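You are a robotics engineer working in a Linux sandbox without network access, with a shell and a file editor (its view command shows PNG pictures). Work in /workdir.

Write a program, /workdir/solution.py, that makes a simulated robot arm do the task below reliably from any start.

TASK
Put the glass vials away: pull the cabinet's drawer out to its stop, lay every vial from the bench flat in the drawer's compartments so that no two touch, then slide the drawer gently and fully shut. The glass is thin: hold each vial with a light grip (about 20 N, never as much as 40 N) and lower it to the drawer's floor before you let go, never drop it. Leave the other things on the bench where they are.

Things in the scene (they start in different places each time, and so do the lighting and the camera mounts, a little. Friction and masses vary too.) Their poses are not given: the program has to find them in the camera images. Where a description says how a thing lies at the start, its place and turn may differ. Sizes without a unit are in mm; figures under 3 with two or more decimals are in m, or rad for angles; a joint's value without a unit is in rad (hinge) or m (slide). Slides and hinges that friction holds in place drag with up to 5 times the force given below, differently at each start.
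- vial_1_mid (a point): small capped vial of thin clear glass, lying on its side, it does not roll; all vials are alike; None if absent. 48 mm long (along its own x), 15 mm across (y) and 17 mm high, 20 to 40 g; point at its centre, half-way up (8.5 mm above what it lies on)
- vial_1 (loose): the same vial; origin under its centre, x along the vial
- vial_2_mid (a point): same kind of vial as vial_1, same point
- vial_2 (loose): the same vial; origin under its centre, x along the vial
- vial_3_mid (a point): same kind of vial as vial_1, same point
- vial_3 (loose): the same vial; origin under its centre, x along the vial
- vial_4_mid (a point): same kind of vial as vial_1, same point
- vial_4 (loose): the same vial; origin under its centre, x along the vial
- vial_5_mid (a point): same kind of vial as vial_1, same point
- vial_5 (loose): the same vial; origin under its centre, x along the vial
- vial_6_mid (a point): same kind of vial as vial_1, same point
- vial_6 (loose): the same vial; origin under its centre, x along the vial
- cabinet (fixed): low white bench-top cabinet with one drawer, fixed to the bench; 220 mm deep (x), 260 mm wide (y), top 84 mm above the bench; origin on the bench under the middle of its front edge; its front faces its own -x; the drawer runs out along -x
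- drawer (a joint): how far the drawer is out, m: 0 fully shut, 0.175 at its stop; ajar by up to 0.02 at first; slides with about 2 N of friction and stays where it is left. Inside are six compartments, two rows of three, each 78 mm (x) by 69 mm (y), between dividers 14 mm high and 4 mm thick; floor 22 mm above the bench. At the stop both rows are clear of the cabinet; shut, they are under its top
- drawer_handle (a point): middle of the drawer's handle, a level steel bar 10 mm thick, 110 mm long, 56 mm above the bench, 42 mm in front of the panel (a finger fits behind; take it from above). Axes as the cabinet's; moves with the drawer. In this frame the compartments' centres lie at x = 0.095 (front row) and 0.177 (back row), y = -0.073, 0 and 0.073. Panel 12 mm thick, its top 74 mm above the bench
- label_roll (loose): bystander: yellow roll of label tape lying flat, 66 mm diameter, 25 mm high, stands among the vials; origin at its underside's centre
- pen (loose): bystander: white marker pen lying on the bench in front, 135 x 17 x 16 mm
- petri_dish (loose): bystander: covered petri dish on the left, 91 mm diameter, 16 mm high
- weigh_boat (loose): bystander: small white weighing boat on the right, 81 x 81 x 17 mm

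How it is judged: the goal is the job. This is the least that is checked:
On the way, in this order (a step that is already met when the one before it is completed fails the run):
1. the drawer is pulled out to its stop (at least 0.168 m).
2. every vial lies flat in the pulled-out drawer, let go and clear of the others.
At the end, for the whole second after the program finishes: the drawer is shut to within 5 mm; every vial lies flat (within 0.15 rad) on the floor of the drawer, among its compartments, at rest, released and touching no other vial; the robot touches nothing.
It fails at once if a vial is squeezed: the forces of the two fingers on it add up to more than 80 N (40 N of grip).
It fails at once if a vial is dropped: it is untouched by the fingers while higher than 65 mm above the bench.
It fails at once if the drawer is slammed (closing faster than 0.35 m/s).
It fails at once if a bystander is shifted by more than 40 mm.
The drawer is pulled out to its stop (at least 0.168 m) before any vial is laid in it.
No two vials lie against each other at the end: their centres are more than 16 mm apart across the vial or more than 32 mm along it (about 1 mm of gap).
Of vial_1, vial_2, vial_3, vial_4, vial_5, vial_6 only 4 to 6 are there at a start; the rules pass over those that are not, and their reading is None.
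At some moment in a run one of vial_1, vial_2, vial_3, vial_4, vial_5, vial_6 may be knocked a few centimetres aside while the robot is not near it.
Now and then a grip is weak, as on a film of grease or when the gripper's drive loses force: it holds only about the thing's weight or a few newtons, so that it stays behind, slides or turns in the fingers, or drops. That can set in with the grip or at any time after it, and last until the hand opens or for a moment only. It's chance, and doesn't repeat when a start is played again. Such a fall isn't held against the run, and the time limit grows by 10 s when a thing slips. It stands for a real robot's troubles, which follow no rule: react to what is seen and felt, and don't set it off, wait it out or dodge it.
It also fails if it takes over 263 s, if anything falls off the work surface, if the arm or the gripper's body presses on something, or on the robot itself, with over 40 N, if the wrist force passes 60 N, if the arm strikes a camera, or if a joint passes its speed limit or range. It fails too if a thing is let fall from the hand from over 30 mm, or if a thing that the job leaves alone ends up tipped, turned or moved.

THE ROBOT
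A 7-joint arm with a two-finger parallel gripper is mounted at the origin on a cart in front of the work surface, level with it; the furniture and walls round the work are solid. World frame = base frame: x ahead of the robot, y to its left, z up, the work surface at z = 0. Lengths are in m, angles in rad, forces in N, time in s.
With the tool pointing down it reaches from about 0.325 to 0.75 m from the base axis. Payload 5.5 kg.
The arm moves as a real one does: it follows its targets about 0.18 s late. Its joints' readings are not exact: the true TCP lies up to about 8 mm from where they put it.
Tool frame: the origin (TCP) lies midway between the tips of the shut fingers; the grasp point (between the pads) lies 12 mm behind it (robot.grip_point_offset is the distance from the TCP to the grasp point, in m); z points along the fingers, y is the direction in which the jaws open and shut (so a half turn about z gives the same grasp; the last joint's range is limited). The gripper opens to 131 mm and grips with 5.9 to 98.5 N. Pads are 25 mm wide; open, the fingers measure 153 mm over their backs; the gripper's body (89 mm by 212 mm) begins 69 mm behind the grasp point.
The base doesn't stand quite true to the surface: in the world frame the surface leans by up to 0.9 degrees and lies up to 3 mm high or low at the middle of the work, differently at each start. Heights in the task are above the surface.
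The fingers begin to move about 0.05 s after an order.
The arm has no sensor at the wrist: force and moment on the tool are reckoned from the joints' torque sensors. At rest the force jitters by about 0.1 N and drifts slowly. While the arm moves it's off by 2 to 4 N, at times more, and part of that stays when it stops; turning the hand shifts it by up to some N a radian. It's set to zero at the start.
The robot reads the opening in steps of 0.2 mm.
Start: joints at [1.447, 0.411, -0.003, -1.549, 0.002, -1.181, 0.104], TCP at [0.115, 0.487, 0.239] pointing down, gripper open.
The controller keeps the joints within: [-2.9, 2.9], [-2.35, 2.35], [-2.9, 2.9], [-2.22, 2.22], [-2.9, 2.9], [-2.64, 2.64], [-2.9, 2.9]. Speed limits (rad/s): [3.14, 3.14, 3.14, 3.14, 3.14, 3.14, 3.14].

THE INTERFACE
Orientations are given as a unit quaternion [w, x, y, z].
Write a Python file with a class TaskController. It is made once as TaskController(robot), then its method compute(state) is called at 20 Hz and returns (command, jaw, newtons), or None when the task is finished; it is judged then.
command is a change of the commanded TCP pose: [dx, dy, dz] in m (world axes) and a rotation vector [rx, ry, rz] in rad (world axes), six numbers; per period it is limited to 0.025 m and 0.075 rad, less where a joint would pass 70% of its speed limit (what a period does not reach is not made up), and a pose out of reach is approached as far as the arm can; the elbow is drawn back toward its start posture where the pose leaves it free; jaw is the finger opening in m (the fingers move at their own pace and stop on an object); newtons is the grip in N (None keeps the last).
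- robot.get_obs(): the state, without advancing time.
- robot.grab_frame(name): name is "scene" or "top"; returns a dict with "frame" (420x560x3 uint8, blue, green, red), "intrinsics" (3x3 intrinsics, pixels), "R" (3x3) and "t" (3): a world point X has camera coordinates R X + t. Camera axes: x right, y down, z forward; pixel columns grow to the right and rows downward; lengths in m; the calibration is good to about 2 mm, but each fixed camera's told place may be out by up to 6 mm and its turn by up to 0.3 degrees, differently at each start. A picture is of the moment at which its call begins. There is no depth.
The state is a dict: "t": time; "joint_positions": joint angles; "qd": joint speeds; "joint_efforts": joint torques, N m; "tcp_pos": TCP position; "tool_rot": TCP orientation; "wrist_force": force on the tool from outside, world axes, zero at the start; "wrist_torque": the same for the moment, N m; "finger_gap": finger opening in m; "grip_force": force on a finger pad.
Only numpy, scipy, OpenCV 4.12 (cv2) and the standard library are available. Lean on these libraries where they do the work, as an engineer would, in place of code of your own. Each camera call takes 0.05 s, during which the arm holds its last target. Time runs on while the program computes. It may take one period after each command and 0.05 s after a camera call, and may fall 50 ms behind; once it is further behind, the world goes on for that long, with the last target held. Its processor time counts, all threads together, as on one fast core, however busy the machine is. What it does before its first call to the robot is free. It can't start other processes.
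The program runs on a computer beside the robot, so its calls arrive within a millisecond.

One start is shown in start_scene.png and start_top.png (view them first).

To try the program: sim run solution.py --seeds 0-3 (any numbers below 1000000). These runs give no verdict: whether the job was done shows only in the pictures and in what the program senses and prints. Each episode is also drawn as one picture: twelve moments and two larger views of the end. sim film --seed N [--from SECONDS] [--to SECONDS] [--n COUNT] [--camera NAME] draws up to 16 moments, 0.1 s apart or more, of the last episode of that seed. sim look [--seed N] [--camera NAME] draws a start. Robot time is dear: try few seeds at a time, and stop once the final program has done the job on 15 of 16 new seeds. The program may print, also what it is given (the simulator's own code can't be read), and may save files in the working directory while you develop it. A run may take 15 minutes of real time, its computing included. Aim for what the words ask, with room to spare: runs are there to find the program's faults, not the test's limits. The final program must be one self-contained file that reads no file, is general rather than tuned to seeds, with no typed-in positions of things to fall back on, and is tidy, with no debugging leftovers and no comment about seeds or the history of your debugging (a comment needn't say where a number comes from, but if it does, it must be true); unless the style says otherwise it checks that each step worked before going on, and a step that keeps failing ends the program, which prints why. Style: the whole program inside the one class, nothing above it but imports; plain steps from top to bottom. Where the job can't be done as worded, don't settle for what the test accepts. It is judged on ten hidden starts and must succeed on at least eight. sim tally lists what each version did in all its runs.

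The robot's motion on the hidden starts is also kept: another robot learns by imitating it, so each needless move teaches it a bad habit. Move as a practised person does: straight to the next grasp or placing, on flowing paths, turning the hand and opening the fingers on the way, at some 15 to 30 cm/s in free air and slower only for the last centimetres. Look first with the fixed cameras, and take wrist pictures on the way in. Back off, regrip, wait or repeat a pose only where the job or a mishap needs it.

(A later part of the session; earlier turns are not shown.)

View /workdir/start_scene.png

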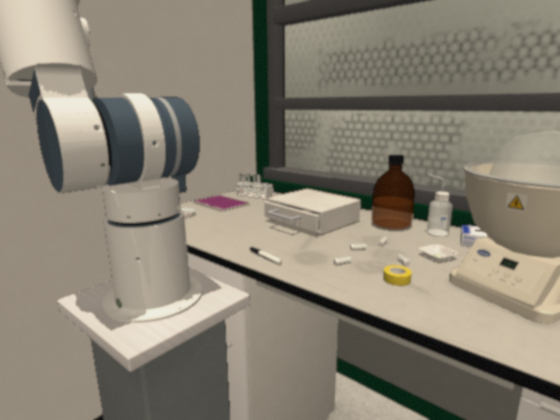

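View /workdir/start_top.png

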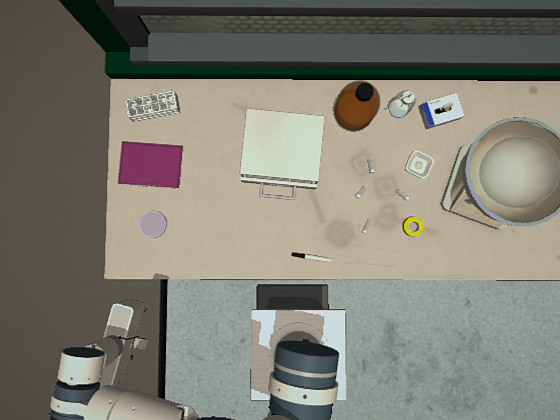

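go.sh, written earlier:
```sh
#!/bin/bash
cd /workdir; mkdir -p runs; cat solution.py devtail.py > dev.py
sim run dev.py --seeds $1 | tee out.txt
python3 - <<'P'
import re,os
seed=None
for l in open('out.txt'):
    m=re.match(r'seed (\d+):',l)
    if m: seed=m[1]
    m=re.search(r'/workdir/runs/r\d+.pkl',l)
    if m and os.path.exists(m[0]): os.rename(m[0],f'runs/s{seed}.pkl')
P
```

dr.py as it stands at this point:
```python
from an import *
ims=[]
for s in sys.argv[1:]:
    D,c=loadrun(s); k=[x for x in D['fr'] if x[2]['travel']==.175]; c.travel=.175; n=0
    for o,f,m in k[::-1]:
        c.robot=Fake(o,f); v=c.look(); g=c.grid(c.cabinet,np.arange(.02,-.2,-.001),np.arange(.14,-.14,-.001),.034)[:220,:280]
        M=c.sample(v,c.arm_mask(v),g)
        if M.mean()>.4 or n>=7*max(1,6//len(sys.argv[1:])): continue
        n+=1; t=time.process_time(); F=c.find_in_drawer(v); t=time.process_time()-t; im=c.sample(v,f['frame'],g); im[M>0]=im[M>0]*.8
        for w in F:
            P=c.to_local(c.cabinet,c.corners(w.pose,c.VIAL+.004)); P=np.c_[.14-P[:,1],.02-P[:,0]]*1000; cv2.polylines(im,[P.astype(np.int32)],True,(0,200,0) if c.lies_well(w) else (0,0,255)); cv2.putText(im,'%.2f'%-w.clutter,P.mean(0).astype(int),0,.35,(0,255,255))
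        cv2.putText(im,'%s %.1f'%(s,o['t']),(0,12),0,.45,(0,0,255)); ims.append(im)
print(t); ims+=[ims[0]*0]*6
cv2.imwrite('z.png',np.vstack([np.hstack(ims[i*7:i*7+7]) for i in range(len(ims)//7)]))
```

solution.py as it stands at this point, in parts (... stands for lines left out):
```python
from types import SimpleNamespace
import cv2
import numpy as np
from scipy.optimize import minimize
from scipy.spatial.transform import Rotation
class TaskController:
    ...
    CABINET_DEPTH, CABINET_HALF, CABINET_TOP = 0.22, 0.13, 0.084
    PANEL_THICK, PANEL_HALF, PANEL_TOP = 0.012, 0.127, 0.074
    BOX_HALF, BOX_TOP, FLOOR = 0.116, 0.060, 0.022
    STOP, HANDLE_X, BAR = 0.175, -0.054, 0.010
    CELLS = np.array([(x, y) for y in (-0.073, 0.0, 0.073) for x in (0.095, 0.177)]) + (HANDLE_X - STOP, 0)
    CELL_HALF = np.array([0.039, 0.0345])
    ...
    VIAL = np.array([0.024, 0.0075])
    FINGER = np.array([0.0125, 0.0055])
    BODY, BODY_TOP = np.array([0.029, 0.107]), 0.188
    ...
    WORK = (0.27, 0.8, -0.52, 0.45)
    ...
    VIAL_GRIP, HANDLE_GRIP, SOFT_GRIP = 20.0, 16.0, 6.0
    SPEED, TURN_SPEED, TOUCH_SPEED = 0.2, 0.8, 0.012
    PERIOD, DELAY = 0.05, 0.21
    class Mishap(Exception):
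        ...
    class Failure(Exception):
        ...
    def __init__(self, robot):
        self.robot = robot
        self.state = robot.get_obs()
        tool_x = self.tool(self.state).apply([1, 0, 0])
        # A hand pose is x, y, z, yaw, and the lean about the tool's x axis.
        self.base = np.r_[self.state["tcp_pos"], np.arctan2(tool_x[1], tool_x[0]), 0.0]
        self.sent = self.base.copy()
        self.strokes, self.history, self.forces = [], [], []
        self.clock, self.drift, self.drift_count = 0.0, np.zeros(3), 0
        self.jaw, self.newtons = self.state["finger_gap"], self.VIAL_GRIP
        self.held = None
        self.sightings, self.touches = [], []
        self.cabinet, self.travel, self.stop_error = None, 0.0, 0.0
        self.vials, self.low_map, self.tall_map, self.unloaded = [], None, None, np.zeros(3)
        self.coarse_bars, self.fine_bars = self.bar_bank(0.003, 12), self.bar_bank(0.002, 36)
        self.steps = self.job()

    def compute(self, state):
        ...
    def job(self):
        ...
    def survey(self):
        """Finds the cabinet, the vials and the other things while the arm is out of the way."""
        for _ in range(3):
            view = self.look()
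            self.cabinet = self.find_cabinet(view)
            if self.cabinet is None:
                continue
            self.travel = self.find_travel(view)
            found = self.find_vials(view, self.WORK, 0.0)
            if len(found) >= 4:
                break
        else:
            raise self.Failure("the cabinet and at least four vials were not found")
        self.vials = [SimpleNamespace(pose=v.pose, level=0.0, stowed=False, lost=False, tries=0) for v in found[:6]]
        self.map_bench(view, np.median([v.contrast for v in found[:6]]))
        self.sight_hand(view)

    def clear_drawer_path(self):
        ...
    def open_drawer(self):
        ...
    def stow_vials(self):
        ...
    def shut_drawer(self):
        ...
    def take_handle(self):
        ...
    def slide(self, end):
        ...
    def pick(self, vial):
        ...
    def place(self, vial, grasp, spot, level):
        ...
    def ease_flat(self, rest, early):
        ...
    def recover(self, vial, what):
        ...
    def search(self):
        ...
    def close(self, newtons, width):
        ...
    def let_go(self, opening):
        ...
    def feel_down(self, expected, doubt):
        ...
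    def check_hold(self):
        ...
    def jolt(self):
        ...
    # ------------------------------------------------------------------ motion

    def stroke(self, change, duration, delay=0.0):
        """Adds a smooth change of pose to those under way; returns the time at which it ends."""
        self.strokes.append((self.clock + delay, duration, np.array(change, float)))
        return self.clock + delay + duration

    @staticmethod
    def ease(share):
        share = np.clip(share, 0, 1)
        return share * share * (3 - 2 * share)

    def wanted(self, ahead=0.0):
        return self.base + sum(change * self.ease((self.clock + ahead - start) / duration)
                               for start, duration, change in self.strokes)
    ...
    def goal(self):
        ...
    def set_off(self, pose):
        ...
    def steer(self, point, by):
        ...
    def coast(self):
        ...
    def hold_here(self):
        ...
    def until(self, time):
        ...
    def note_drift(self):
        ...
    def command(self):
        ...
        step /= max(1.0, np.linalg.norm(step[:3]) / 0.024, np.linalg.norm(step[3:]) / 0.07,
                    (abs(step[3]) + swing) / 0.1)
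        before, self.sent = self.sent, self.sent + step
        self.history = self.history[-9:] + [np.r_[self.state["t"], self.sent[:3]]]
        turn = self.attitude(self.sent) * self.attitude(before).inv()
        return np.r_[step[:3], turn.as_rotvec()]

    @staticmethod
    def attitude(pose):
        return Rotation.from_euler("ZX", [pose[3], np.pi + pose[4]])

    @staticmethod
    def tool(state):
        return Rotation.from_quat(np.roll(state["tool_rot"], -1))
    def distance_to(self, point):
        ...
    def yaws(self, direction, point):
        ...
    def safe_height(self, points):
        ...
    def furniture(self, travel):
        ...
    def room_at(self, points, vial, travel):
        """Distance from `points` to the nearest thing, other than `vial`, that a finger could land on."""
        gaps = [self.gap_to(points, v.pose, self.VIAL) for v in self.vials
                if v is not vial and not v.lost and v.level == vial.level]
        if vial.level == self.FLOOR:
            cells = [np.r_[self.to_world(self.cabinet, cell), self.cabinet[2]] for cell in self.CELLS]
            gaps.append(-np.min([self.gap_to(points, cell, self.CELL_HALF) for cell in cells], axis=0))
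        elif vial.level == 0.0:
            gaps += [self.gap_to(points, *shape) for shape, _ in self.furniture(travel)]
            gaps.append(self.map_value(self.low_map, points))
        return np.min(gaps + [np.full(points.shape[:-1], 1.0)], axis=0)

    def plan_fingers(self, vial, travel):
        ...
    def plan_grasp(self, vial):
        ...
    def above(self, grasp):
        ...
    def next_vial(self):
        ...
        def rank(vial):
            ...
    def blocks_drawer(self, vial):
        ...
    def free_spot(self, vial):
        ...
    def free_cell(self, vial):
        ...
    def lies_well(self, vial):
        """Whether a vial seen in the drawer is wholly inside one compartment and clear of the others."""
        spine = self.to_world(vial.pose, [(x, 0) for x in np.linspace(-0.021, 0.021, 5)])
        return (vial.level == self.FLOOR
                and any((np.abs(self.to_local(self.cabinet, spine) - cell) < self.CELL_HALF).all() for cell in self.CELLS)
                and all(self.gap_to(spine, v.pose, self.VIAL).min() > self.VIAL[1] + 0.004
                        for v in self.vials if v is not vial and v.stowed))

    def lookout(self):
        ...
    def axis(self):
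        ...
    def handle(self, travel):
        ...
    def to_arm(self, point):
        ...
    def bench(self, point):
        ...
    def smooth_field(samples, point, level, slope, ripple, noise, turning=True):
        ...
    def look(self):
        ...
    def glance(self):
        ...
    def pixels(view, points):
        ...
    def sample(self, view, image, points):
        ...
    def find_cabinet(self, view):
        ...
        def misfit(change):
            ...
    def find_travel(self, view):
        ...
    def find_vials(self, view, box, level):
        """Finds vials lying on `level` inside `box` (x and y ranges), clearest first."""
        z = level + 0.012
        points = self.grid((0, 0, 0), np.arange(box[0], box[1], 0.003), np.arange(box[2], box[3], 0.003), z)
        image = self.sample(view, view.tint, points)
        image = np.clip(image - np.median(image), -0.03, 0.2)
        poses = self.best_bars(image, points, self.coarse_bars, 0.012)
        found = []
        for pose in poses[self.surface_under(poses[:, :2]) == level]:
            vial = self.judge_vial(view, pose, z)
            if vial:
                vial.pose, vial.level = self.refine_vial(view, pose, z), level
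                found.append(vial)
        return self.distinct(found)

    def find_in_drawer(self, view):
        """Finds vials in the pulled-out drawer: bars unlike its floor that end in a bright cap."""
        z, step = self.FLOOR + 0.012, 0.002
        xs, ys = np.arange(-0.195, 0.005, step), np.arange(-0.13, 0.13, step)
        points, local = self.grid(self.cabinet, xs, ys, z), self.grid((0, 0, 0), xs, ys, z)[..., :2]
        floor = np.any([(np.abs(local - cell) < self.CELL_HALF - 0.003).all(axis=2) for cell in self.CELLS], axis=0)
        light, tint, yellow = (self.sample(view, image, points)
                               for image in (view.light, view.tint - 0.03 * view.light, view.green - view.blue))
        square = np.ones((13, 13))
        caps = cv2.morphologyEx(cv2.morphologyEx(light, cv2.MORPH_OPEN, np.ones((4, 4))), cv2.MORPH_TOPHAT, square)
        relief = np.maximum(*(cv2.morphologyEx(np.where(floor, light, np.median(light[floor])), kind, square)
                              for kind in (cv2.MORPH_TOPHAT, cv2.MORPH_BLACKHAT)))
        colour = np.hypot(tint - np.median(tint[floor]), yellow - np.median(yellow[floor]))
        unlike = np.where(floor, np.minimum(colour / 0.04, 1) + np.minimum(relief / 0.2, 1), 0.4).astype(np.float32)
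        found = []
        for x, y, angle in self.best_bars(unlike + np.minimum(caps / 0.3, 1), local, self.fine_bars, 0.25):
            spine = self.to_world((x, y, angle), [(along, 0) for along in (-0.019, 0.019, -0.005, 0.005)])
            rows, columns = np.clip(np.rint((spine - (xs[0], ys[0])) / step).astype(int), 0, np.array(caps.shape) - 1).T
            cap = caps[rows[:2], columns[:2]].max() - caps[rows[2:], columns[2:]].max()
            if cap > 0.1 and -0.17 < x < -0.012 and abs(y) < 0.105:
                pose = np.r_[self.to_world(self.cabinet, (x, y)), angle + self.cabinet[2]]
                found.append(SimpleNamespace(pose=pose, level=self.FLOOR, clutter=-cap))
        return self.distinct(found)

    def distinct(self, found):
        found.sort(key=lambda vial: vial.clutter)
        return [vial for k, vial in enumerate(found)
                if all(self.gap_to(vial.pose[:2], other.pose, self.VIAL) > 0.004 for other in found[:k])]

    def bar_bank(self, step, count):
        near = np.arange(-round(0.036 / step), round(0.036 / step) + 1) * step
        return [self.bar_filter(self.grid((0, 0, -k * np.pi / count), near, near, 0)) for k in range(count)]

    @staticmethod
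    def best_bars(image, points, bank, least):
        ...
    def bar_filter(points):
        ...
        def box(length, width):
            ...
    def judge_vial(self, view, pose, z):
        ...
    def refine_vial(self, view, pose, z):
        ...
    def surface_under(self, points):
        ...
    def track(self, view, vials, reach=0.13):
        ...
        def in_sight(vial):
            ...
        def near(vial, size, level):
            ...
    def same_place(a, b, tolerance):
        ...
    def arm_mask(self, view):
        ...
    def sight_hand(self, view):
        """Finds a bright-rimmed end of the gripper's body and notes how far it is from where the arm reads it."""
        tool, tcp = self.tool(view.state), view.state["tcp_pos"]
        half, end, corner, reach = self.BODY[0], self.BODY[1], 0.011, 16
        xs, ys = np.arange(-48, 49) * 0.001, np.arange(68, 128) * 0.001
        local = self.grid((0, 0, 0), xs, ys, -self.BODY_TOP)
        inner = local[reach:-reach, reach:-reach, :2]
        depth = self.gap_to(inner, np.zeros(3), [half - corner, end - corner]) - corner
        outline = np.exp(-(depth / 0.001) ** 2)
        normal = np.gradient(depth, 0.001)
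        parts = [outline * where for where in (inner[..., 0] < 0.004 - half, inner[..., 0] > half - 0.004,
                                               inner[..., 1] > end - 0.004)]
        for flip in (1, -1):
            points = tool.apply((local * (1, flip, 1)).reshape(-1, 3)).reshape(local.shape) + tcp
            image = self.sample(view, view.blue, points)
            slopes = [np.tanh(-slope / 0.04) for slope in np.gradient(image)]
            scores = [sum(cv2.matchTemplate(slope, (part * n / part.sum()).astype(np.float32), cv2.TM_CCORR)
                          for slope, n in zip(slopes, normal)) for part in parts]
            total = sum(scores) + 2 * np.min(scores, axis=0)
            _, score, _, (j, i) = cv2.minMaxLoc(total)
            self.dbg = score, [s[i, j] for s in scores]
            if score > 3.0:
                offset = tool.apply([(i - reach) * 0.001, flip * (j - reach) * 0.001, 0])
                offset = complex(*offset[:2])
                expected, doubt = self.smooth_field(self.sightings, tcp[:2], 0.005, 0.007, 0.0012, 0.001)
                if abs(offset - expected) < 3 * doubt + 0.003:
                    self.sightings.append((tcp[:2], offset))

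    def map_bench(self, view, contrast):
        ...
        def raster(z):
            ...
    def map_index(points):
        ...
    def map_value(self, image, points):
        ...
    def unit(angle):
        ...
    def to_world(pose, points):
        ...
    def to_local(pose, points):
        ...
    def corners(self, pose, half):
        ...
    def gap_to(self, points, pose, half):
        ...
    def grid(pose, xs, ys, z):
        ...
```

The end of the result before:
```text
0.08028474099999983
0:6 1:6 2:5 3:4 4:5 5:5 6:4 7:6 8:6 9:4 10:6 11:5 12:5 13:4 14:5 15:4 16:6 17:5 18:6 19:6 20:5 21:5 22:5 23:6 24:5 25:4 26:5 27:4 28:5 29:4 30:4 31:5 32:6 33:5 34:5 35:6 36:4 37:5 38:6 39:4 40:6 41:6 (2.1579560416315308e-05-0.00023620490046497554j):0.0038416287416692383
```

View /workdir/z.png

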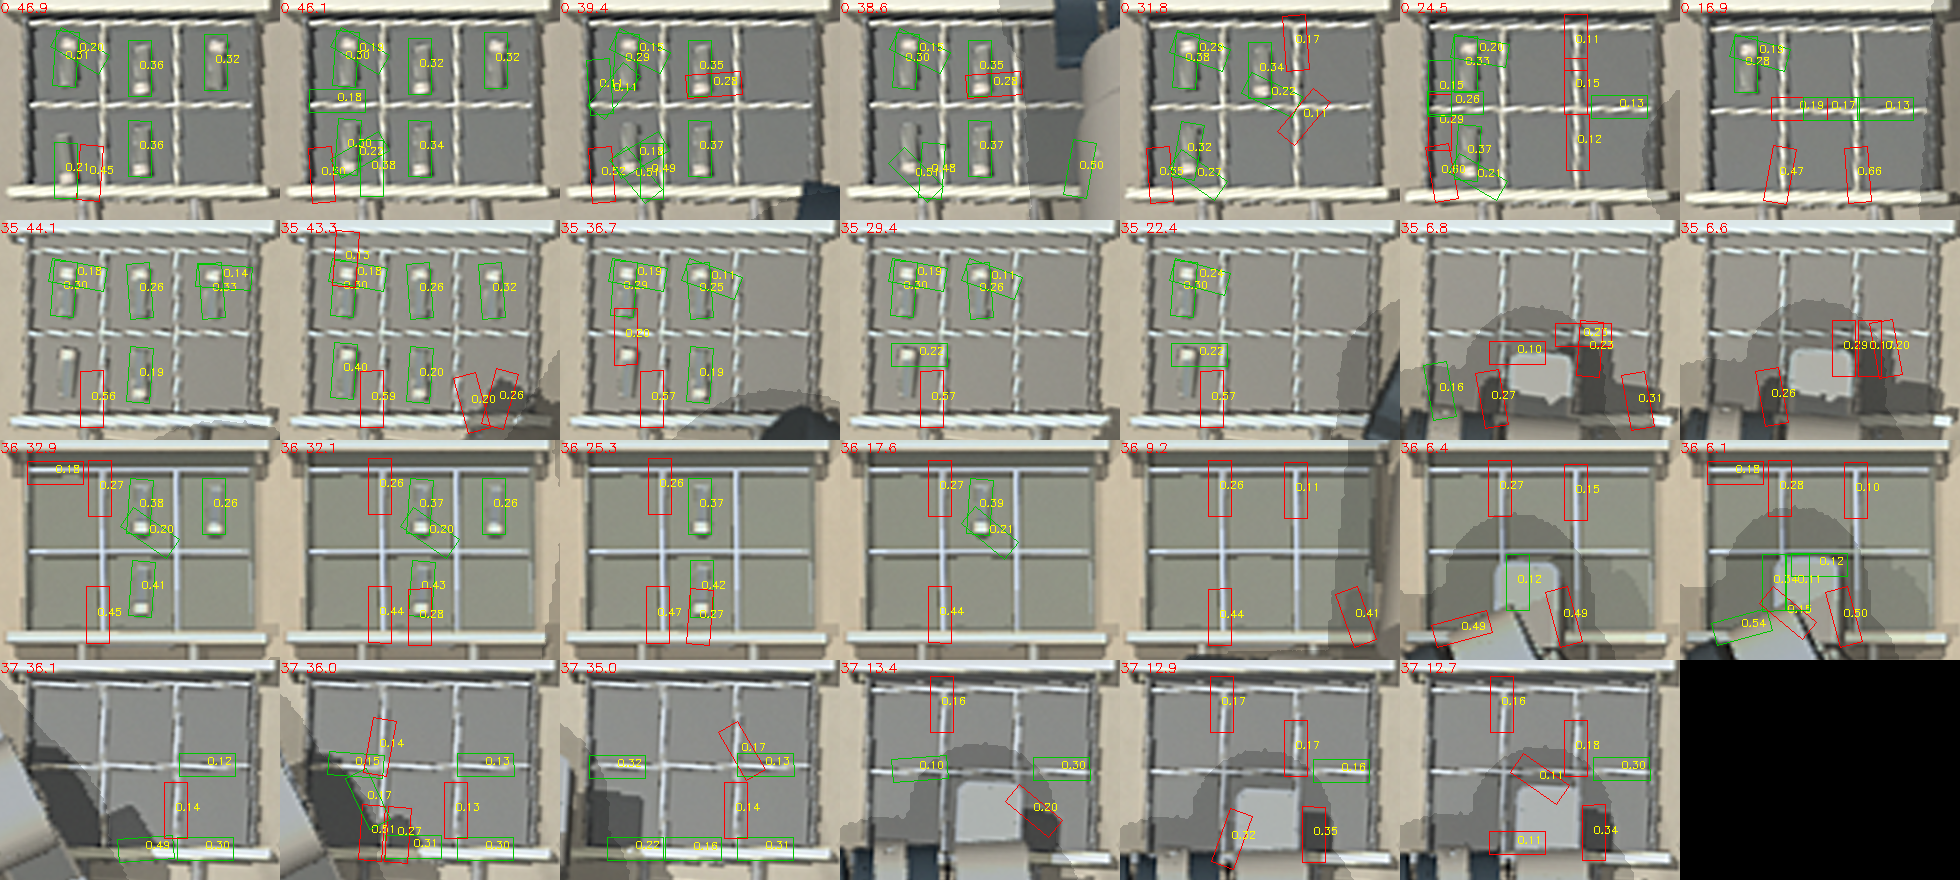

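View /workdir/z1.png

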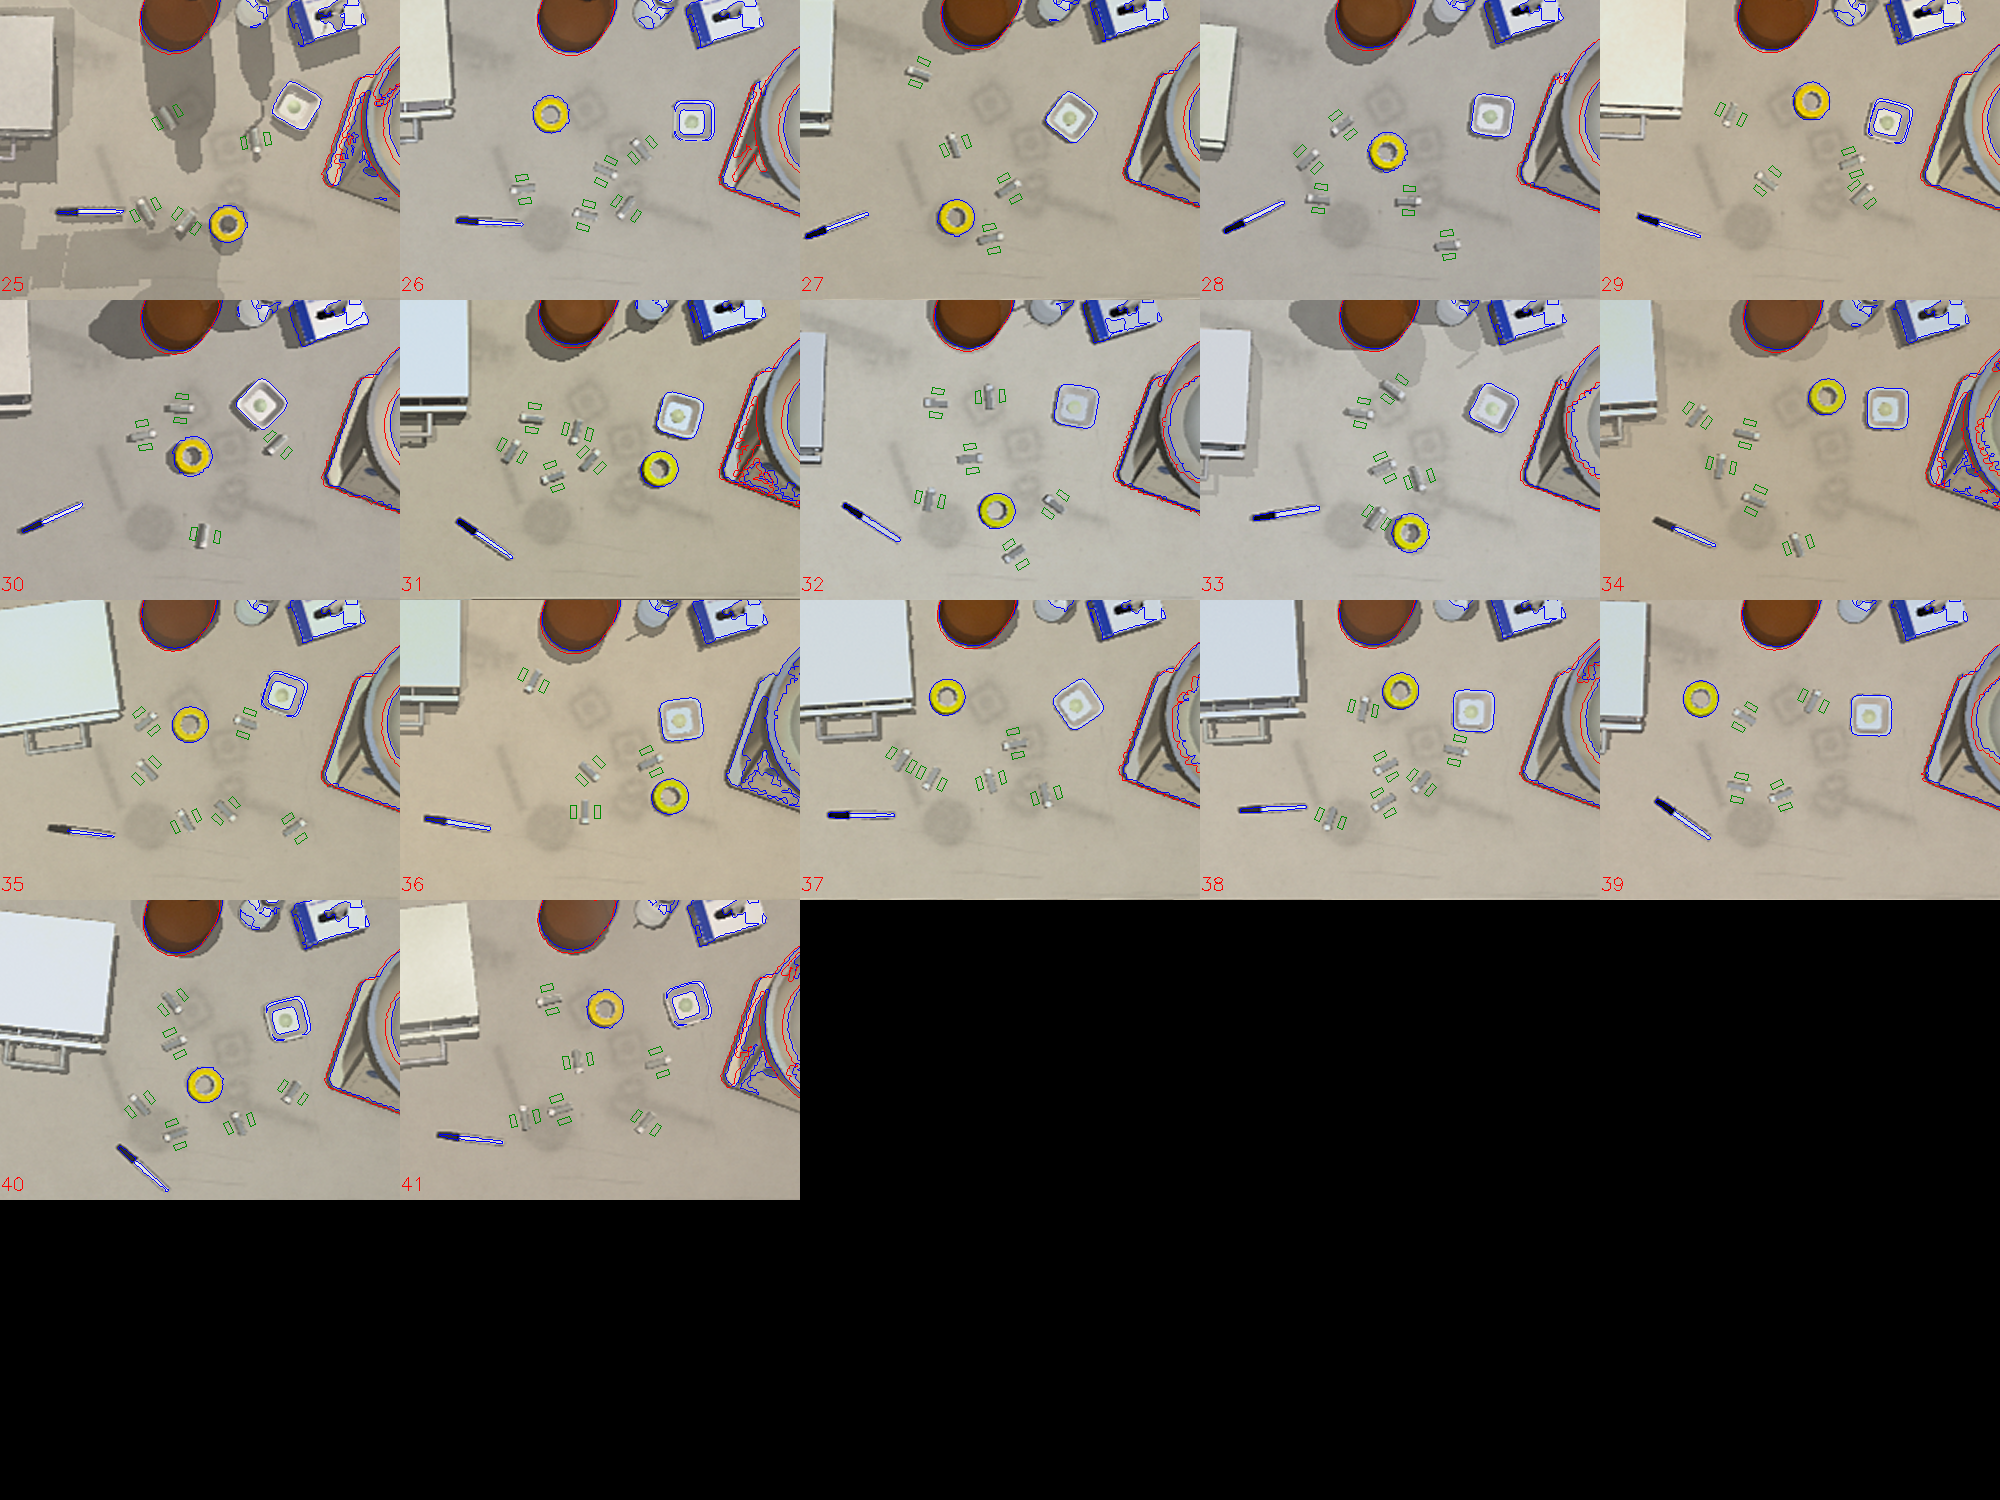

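```bash
cd /workdir; python3 - <<'E'
s=open('solution.py').read()
def R(a,b):
    global s
    assert s.count(a)>=1,a
    s=s.replace(a,b)
def B(a,b,new):
    global s
    i=s.index(a); j=s.index(b,i); s=s[:i]+new+s[j:]
B("    def find_in_drawer(","    def distinct",'''    def find_dividers(self, view):
        """The cabinet's frame, shifted a little so that the dividers lie exactly where they are seen."""
        (front, side), shifts = self.CELLS[0] + self.CELL_HALF + 0.002, np.arange(-12, 13) * 0.0005
        xs, ys, z = front + np.linspace(-0.07, 0.07, 40), np.linspace(-0.1, 0.1, 50), self.FLOOR + 0.014
        crosswise = self.sample(view, view.light, self.grid(self.cabinet, front + shifts, ys, z)).mean(axis=1)
        lengthwise = sum(self.sample(view, view.light, self.grid(self.cabinet, xs, y + shifts, z)).mean(axis=0)
                         for y in (side, -side))
        return np.r_[self.to_world(self.cabinet, shifts[[crosswise.argmax(), lengthwise.argmax()]]), self.cabinet[2]]

    def find_in_drawer(self, view):
        """Finds vials in the pulled-out drawer: a bright cap, and the edges of a body running from it."""
        self.drawer, step = self.find_dividers(view), 0.0015
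        xs, ys = np.arange(-0.19, 0.0, step), np.arange(-0.125, 0.125, step)
        points, local = (self.grid(pose, xs, ys, self.FLOOR + 0.014) for pose in (self.drawer, (0, 0, 0)))
        rows = (np.abs(xs[:, None] - self.CELLS[:, 0]) < self.CELL_HALF[0] - 0.0035).any(axis=1)
        columns = (np.abs(ys[:, None] - self.CELLS[:, 1]) < self.CELL_HALF[1] - 0.0035).any(axis=1)
        floor = np.outer(rows & (xs > -0.168), columns & (np.abs(ys) < 0.102))
        floor &= self.sample(view, self.arm_mask(view), points) == 0
        if floor.mean() < 0.05:
            return []
        colour = np.dstack([self.sample(view, image, points) for image in
                            (view.light, 4 * (view.tint - 0.03 * view.light), 4 * (view.green - view.blue))])
        light = np.where(floor, colour[..., 0], np.float32(9))
        bright = np.where(floor, light - cv2.morphologyEx(light, cv2.MORPH_OPEN, np.ones((15, 15))), 0)
        caps = cv2.GaussianBlur(np.minimum(bright, 0.6), (0, 0), 2.2)
        colour[~floor] = np.nan
        angles, found = np.arange(72) * np.pi / 36, []
        body = self.grid((0, 0, 0), np.arange(0.01, 0.041, 0.003), np.arange(-8, 9) * step, 0)[..., :2]
        turned = np.array([self.to_world((0, 0, a), body) for a in angles]) / step
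        for i, j in np.argwhere((caps == cv2.dilate(caps, np.ones((11, 11)))) & (caps > 0.15)):
            where = (turned + (i, j))[..., ::-1].reshape(len(angles), -1, 2).astype(np.float32)
            patches = cv2.remap(colour, where, None, cv2.INTER_NEAREST, borderMode=cv2.BORDER_REPLICATE)
            patches = patches.reshape(*turned.shape[:3], 3)
            slopes = np.nan_to_num(patches[:, :, 3:] - patches[:, :, :-3])
            edges = np.linalg.norm(slopes.mean(axis=1), axis=2)
            edges = np.sqrt(edges[:, :7].max(axis=1) * edges[:, 7:].max(axis=1))
            k = edges.argmax()
            middle = patches[k, 2:, 6:11, 0]
            darker = np.nansum(light[i, j] - middle) / max(np.isfinite(middle).sum(), 1)
            self.dbg.append((round(caps[i, j],2), round(edges[k],2), round(darker,2)))
            if edges[k] > 0.04 and darker > 0.1:
                centre = self.to_world(self.drawer, local[i, j, :2] + 0.019 * self.unit(angles[k]))
                found.append(SimpleNamespace(pose=np.r_[centre, angles[k] + self.drawer[2]], level=self.FLOOR,
                                             clutter=-caps[i, j], txt=self.dbg[-1]))
        return self.distinct(found)

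''')
R("self.coarse_bars, self.fine_bars = self.bar_bank(0.003, 12), self.bar_bank(0.002, 36)","self.dbg=[]\n        near = np.arange(-12, 13) * 0.003\n        self.bars = [self.bar_filter(self.grid((0, 0, -k * np.pi / 12), near, near, 0)) for k in range(12)]")
R("            self.dbg = score, [s[i, j] for s in scores]\n","")
B("    def bar_bank(","    @staticmethod\n    def bar_filter","")
R('''        poses = self.best_bars(image, points, self.coarse_bars, 0.012)
''','''        scores = np.array([cv2.filter2D(image, -1, weights) for weights in self.bars])
        score = scores.max(axis=0)
        peaks = (score == cv2.dilate(score, np.ones((7, 7)))) & (score > 0.012)
        poses = np.c_[points[peaks][:, :2], scores[:, peaks].argmax(axis=0) * np.pi / len(self.bars)]
''')
R("self.cabinet, self.travel, self.stop_error = None, 0.0, 0.0","self.cabinet, self.drawer, self.travel, self.stop_error = None, None, 0.0, 0.0")
R("            self.cabinet = self.find_cabinet(view)","            self.cabinet = self.drawer = self.find_cabinet(view)")
R("(np.abs(self.to_local(self.cabinet, spine) - cell)","(np.abs(self.to_local(self.drawer, spine) - cell)")
R("cells = [np.r_[self.to_world(self.cabinet, cell), self.cabinet[2]]","cells = [np.r_[self.to_world(self.drawer, cell), self.drawer[2]]")
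open('solution.py','w').write(s)
E
sed -i "s/'%.2f'%-w.clutter,P.mean(0).astype(int),0,.35/'%d %d %d'%tuple(np.array(w.txt)*100),P.min(0).astype(int)-(10,0),0,.35/" dr.py; python3 dr.py 0 35 36 37
```

View /workdir/z.png

```text
0.012511830000000224
```

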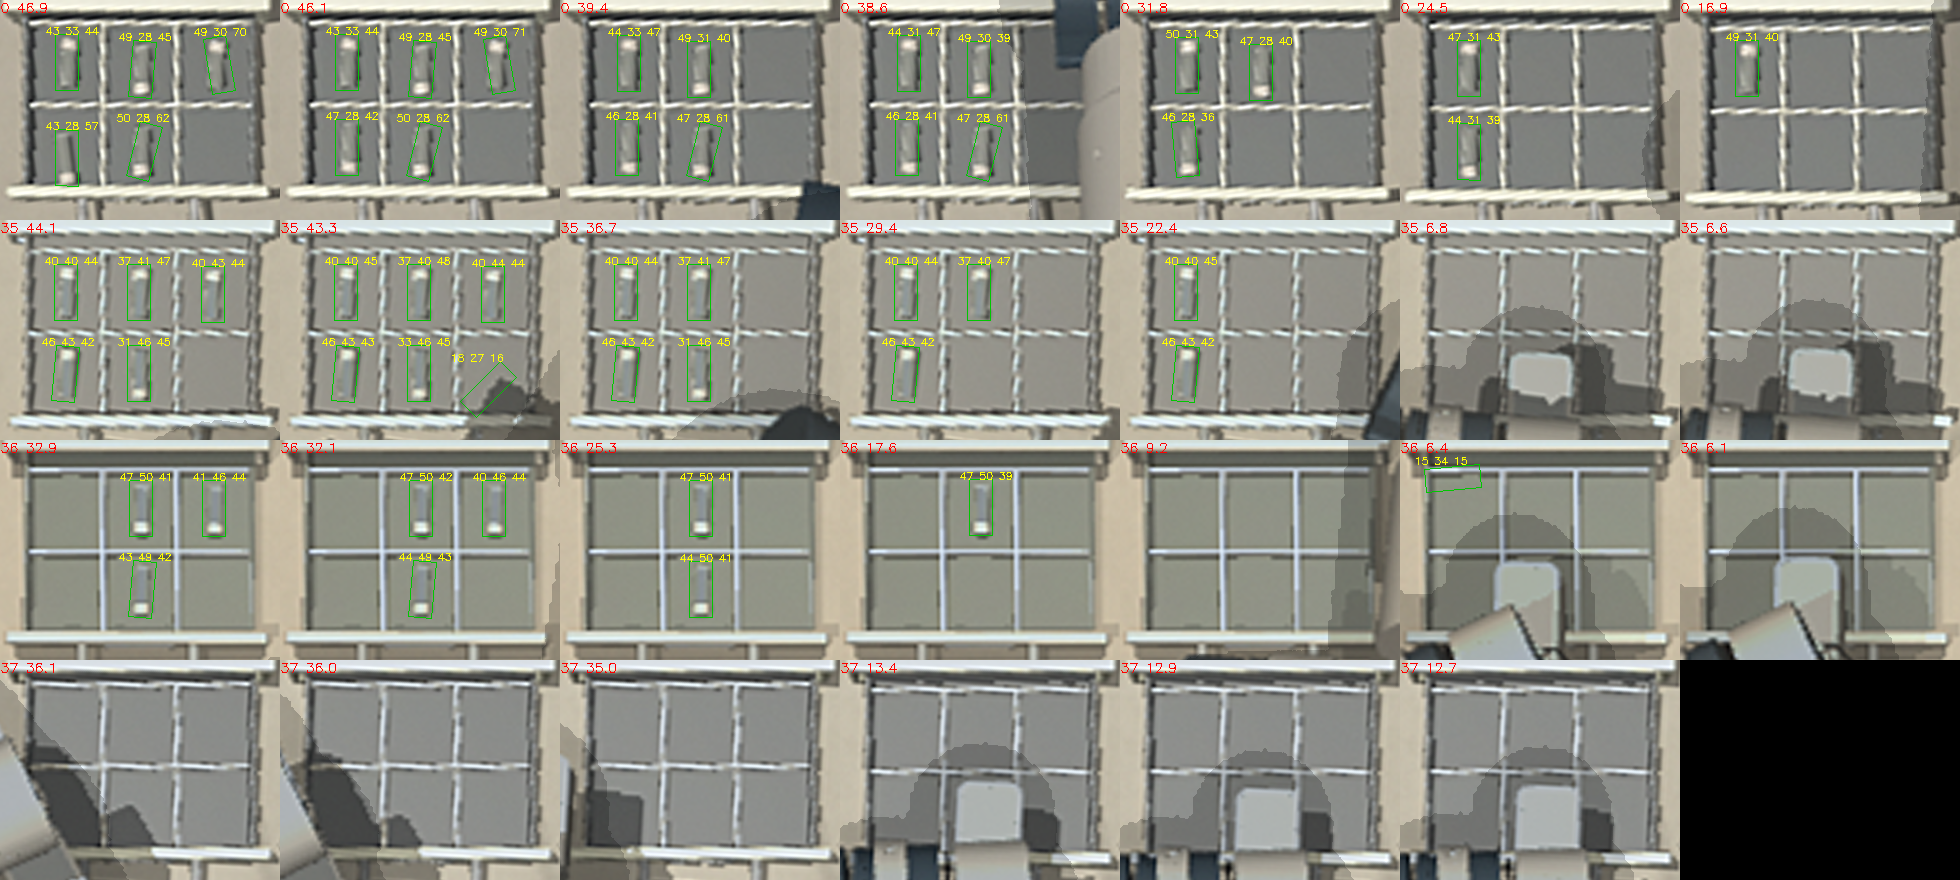

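```bash
cd /workdir; python3 - <<'E'
s=open('solution.py').read()
def R(a,b):
    global s
    assert s.count(a)>=1,a
    s=s.replace(a,b)
R('''        floor &= self.sample(view, self.arm_mask(view), points) == 0
        if floor.mean() < 0.05:
            return []
''','')
R('''        colour[~floor] = np.nan
''','''        caps[self.sample(view, self.arm_mask(view), points) > 0] = 0
        colour[~floor] = np.nan
''')
R("(caps > 0.15)","(caps > 0.22)")
R("edges[k] > 0.04 and","edges[k] > 0.1 and")
open('solution.py','w').write(s)
E
./go.sh 37,10,23,25 2>&1 | grep -v drawn
```

```text
seed 37: ran (55.13 s, 0.17 s of it while the program computed)
  peaks (forces smoothed over 0.04 s; joint_speed as a share of its limit): {'wrist_N': 35.45, 'joint_speed': 0.49}
  printed:
    53.83 Done: 5 vials are in the shut drawer.
    53.83 /workdir/runs/r1799225010398.pkl stop_error 2.4 touch [-0.1, 1.5, 1.0, -2.2, 1.5, -1.3, 2.8, -1.5, 3.0, -0.1, 4.6, -0.4] sight 14
seed 10: stopped at 17.81 s: the arm or the gripper's body pressed on something with over 40 N (gripper body/arm wrist3 on brown_bottle_c1) (17.81 s, 0.12 s of it while the program computed)
  peaks (forces smoothed over 0.04 s; joint_speed as a share of its limit): {'wrist_N': 47.81, 'joint_speed': 0.44}
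  printed:
    17.77 A finger came down on something.
seed 23: ran (64.23 s, 0.07 s of it while the program computed)
  peaks (forces smoothed over 0.04 s; joint_speed as a share of its limit): {'wrist_N': 43.79, 'joint_speed': 0.51}
  printed:
    31.27 The fingers closed without a firm grip on the vial.
    39.17 The vial has shifted in the fingers; easing it flat.
    39.23 force /workdir/runs/r1799225010405.pkl stow_vials/place/let_go
    39.27 force /workdir/runs/r1799225010405.pkl stow_vials/place/let_go
    62.92 Done: 6 vials are in the shut drawer.
    62.92 /workdir/runs/r1799225010405.pkl stop_error 0.2 touch [3.6, 2.1, 5.3, 2.3, 5.1, 2.3, 5.2, 6.8, 3.5, 5.1, 1.8] sight 12
seed 25: ran (45.62 s, 0.12 s of it while the program computed)
  peaks (forces smoothed over 0.04 s; joint_speed as a share of its limit): {'wrist_N': 28.93, 'joint_speed': 0.37}
  printed:
    44.32 Done: 4 vials are in the shut drawer.
    44.32 /workdir/runs/r1799225010395.pkl stop_error 1.6 touch [1.4, -0.9, -0.0, 0.0, 2.2, -0.4, 1.4, 0.4] sight 9
4 run
```

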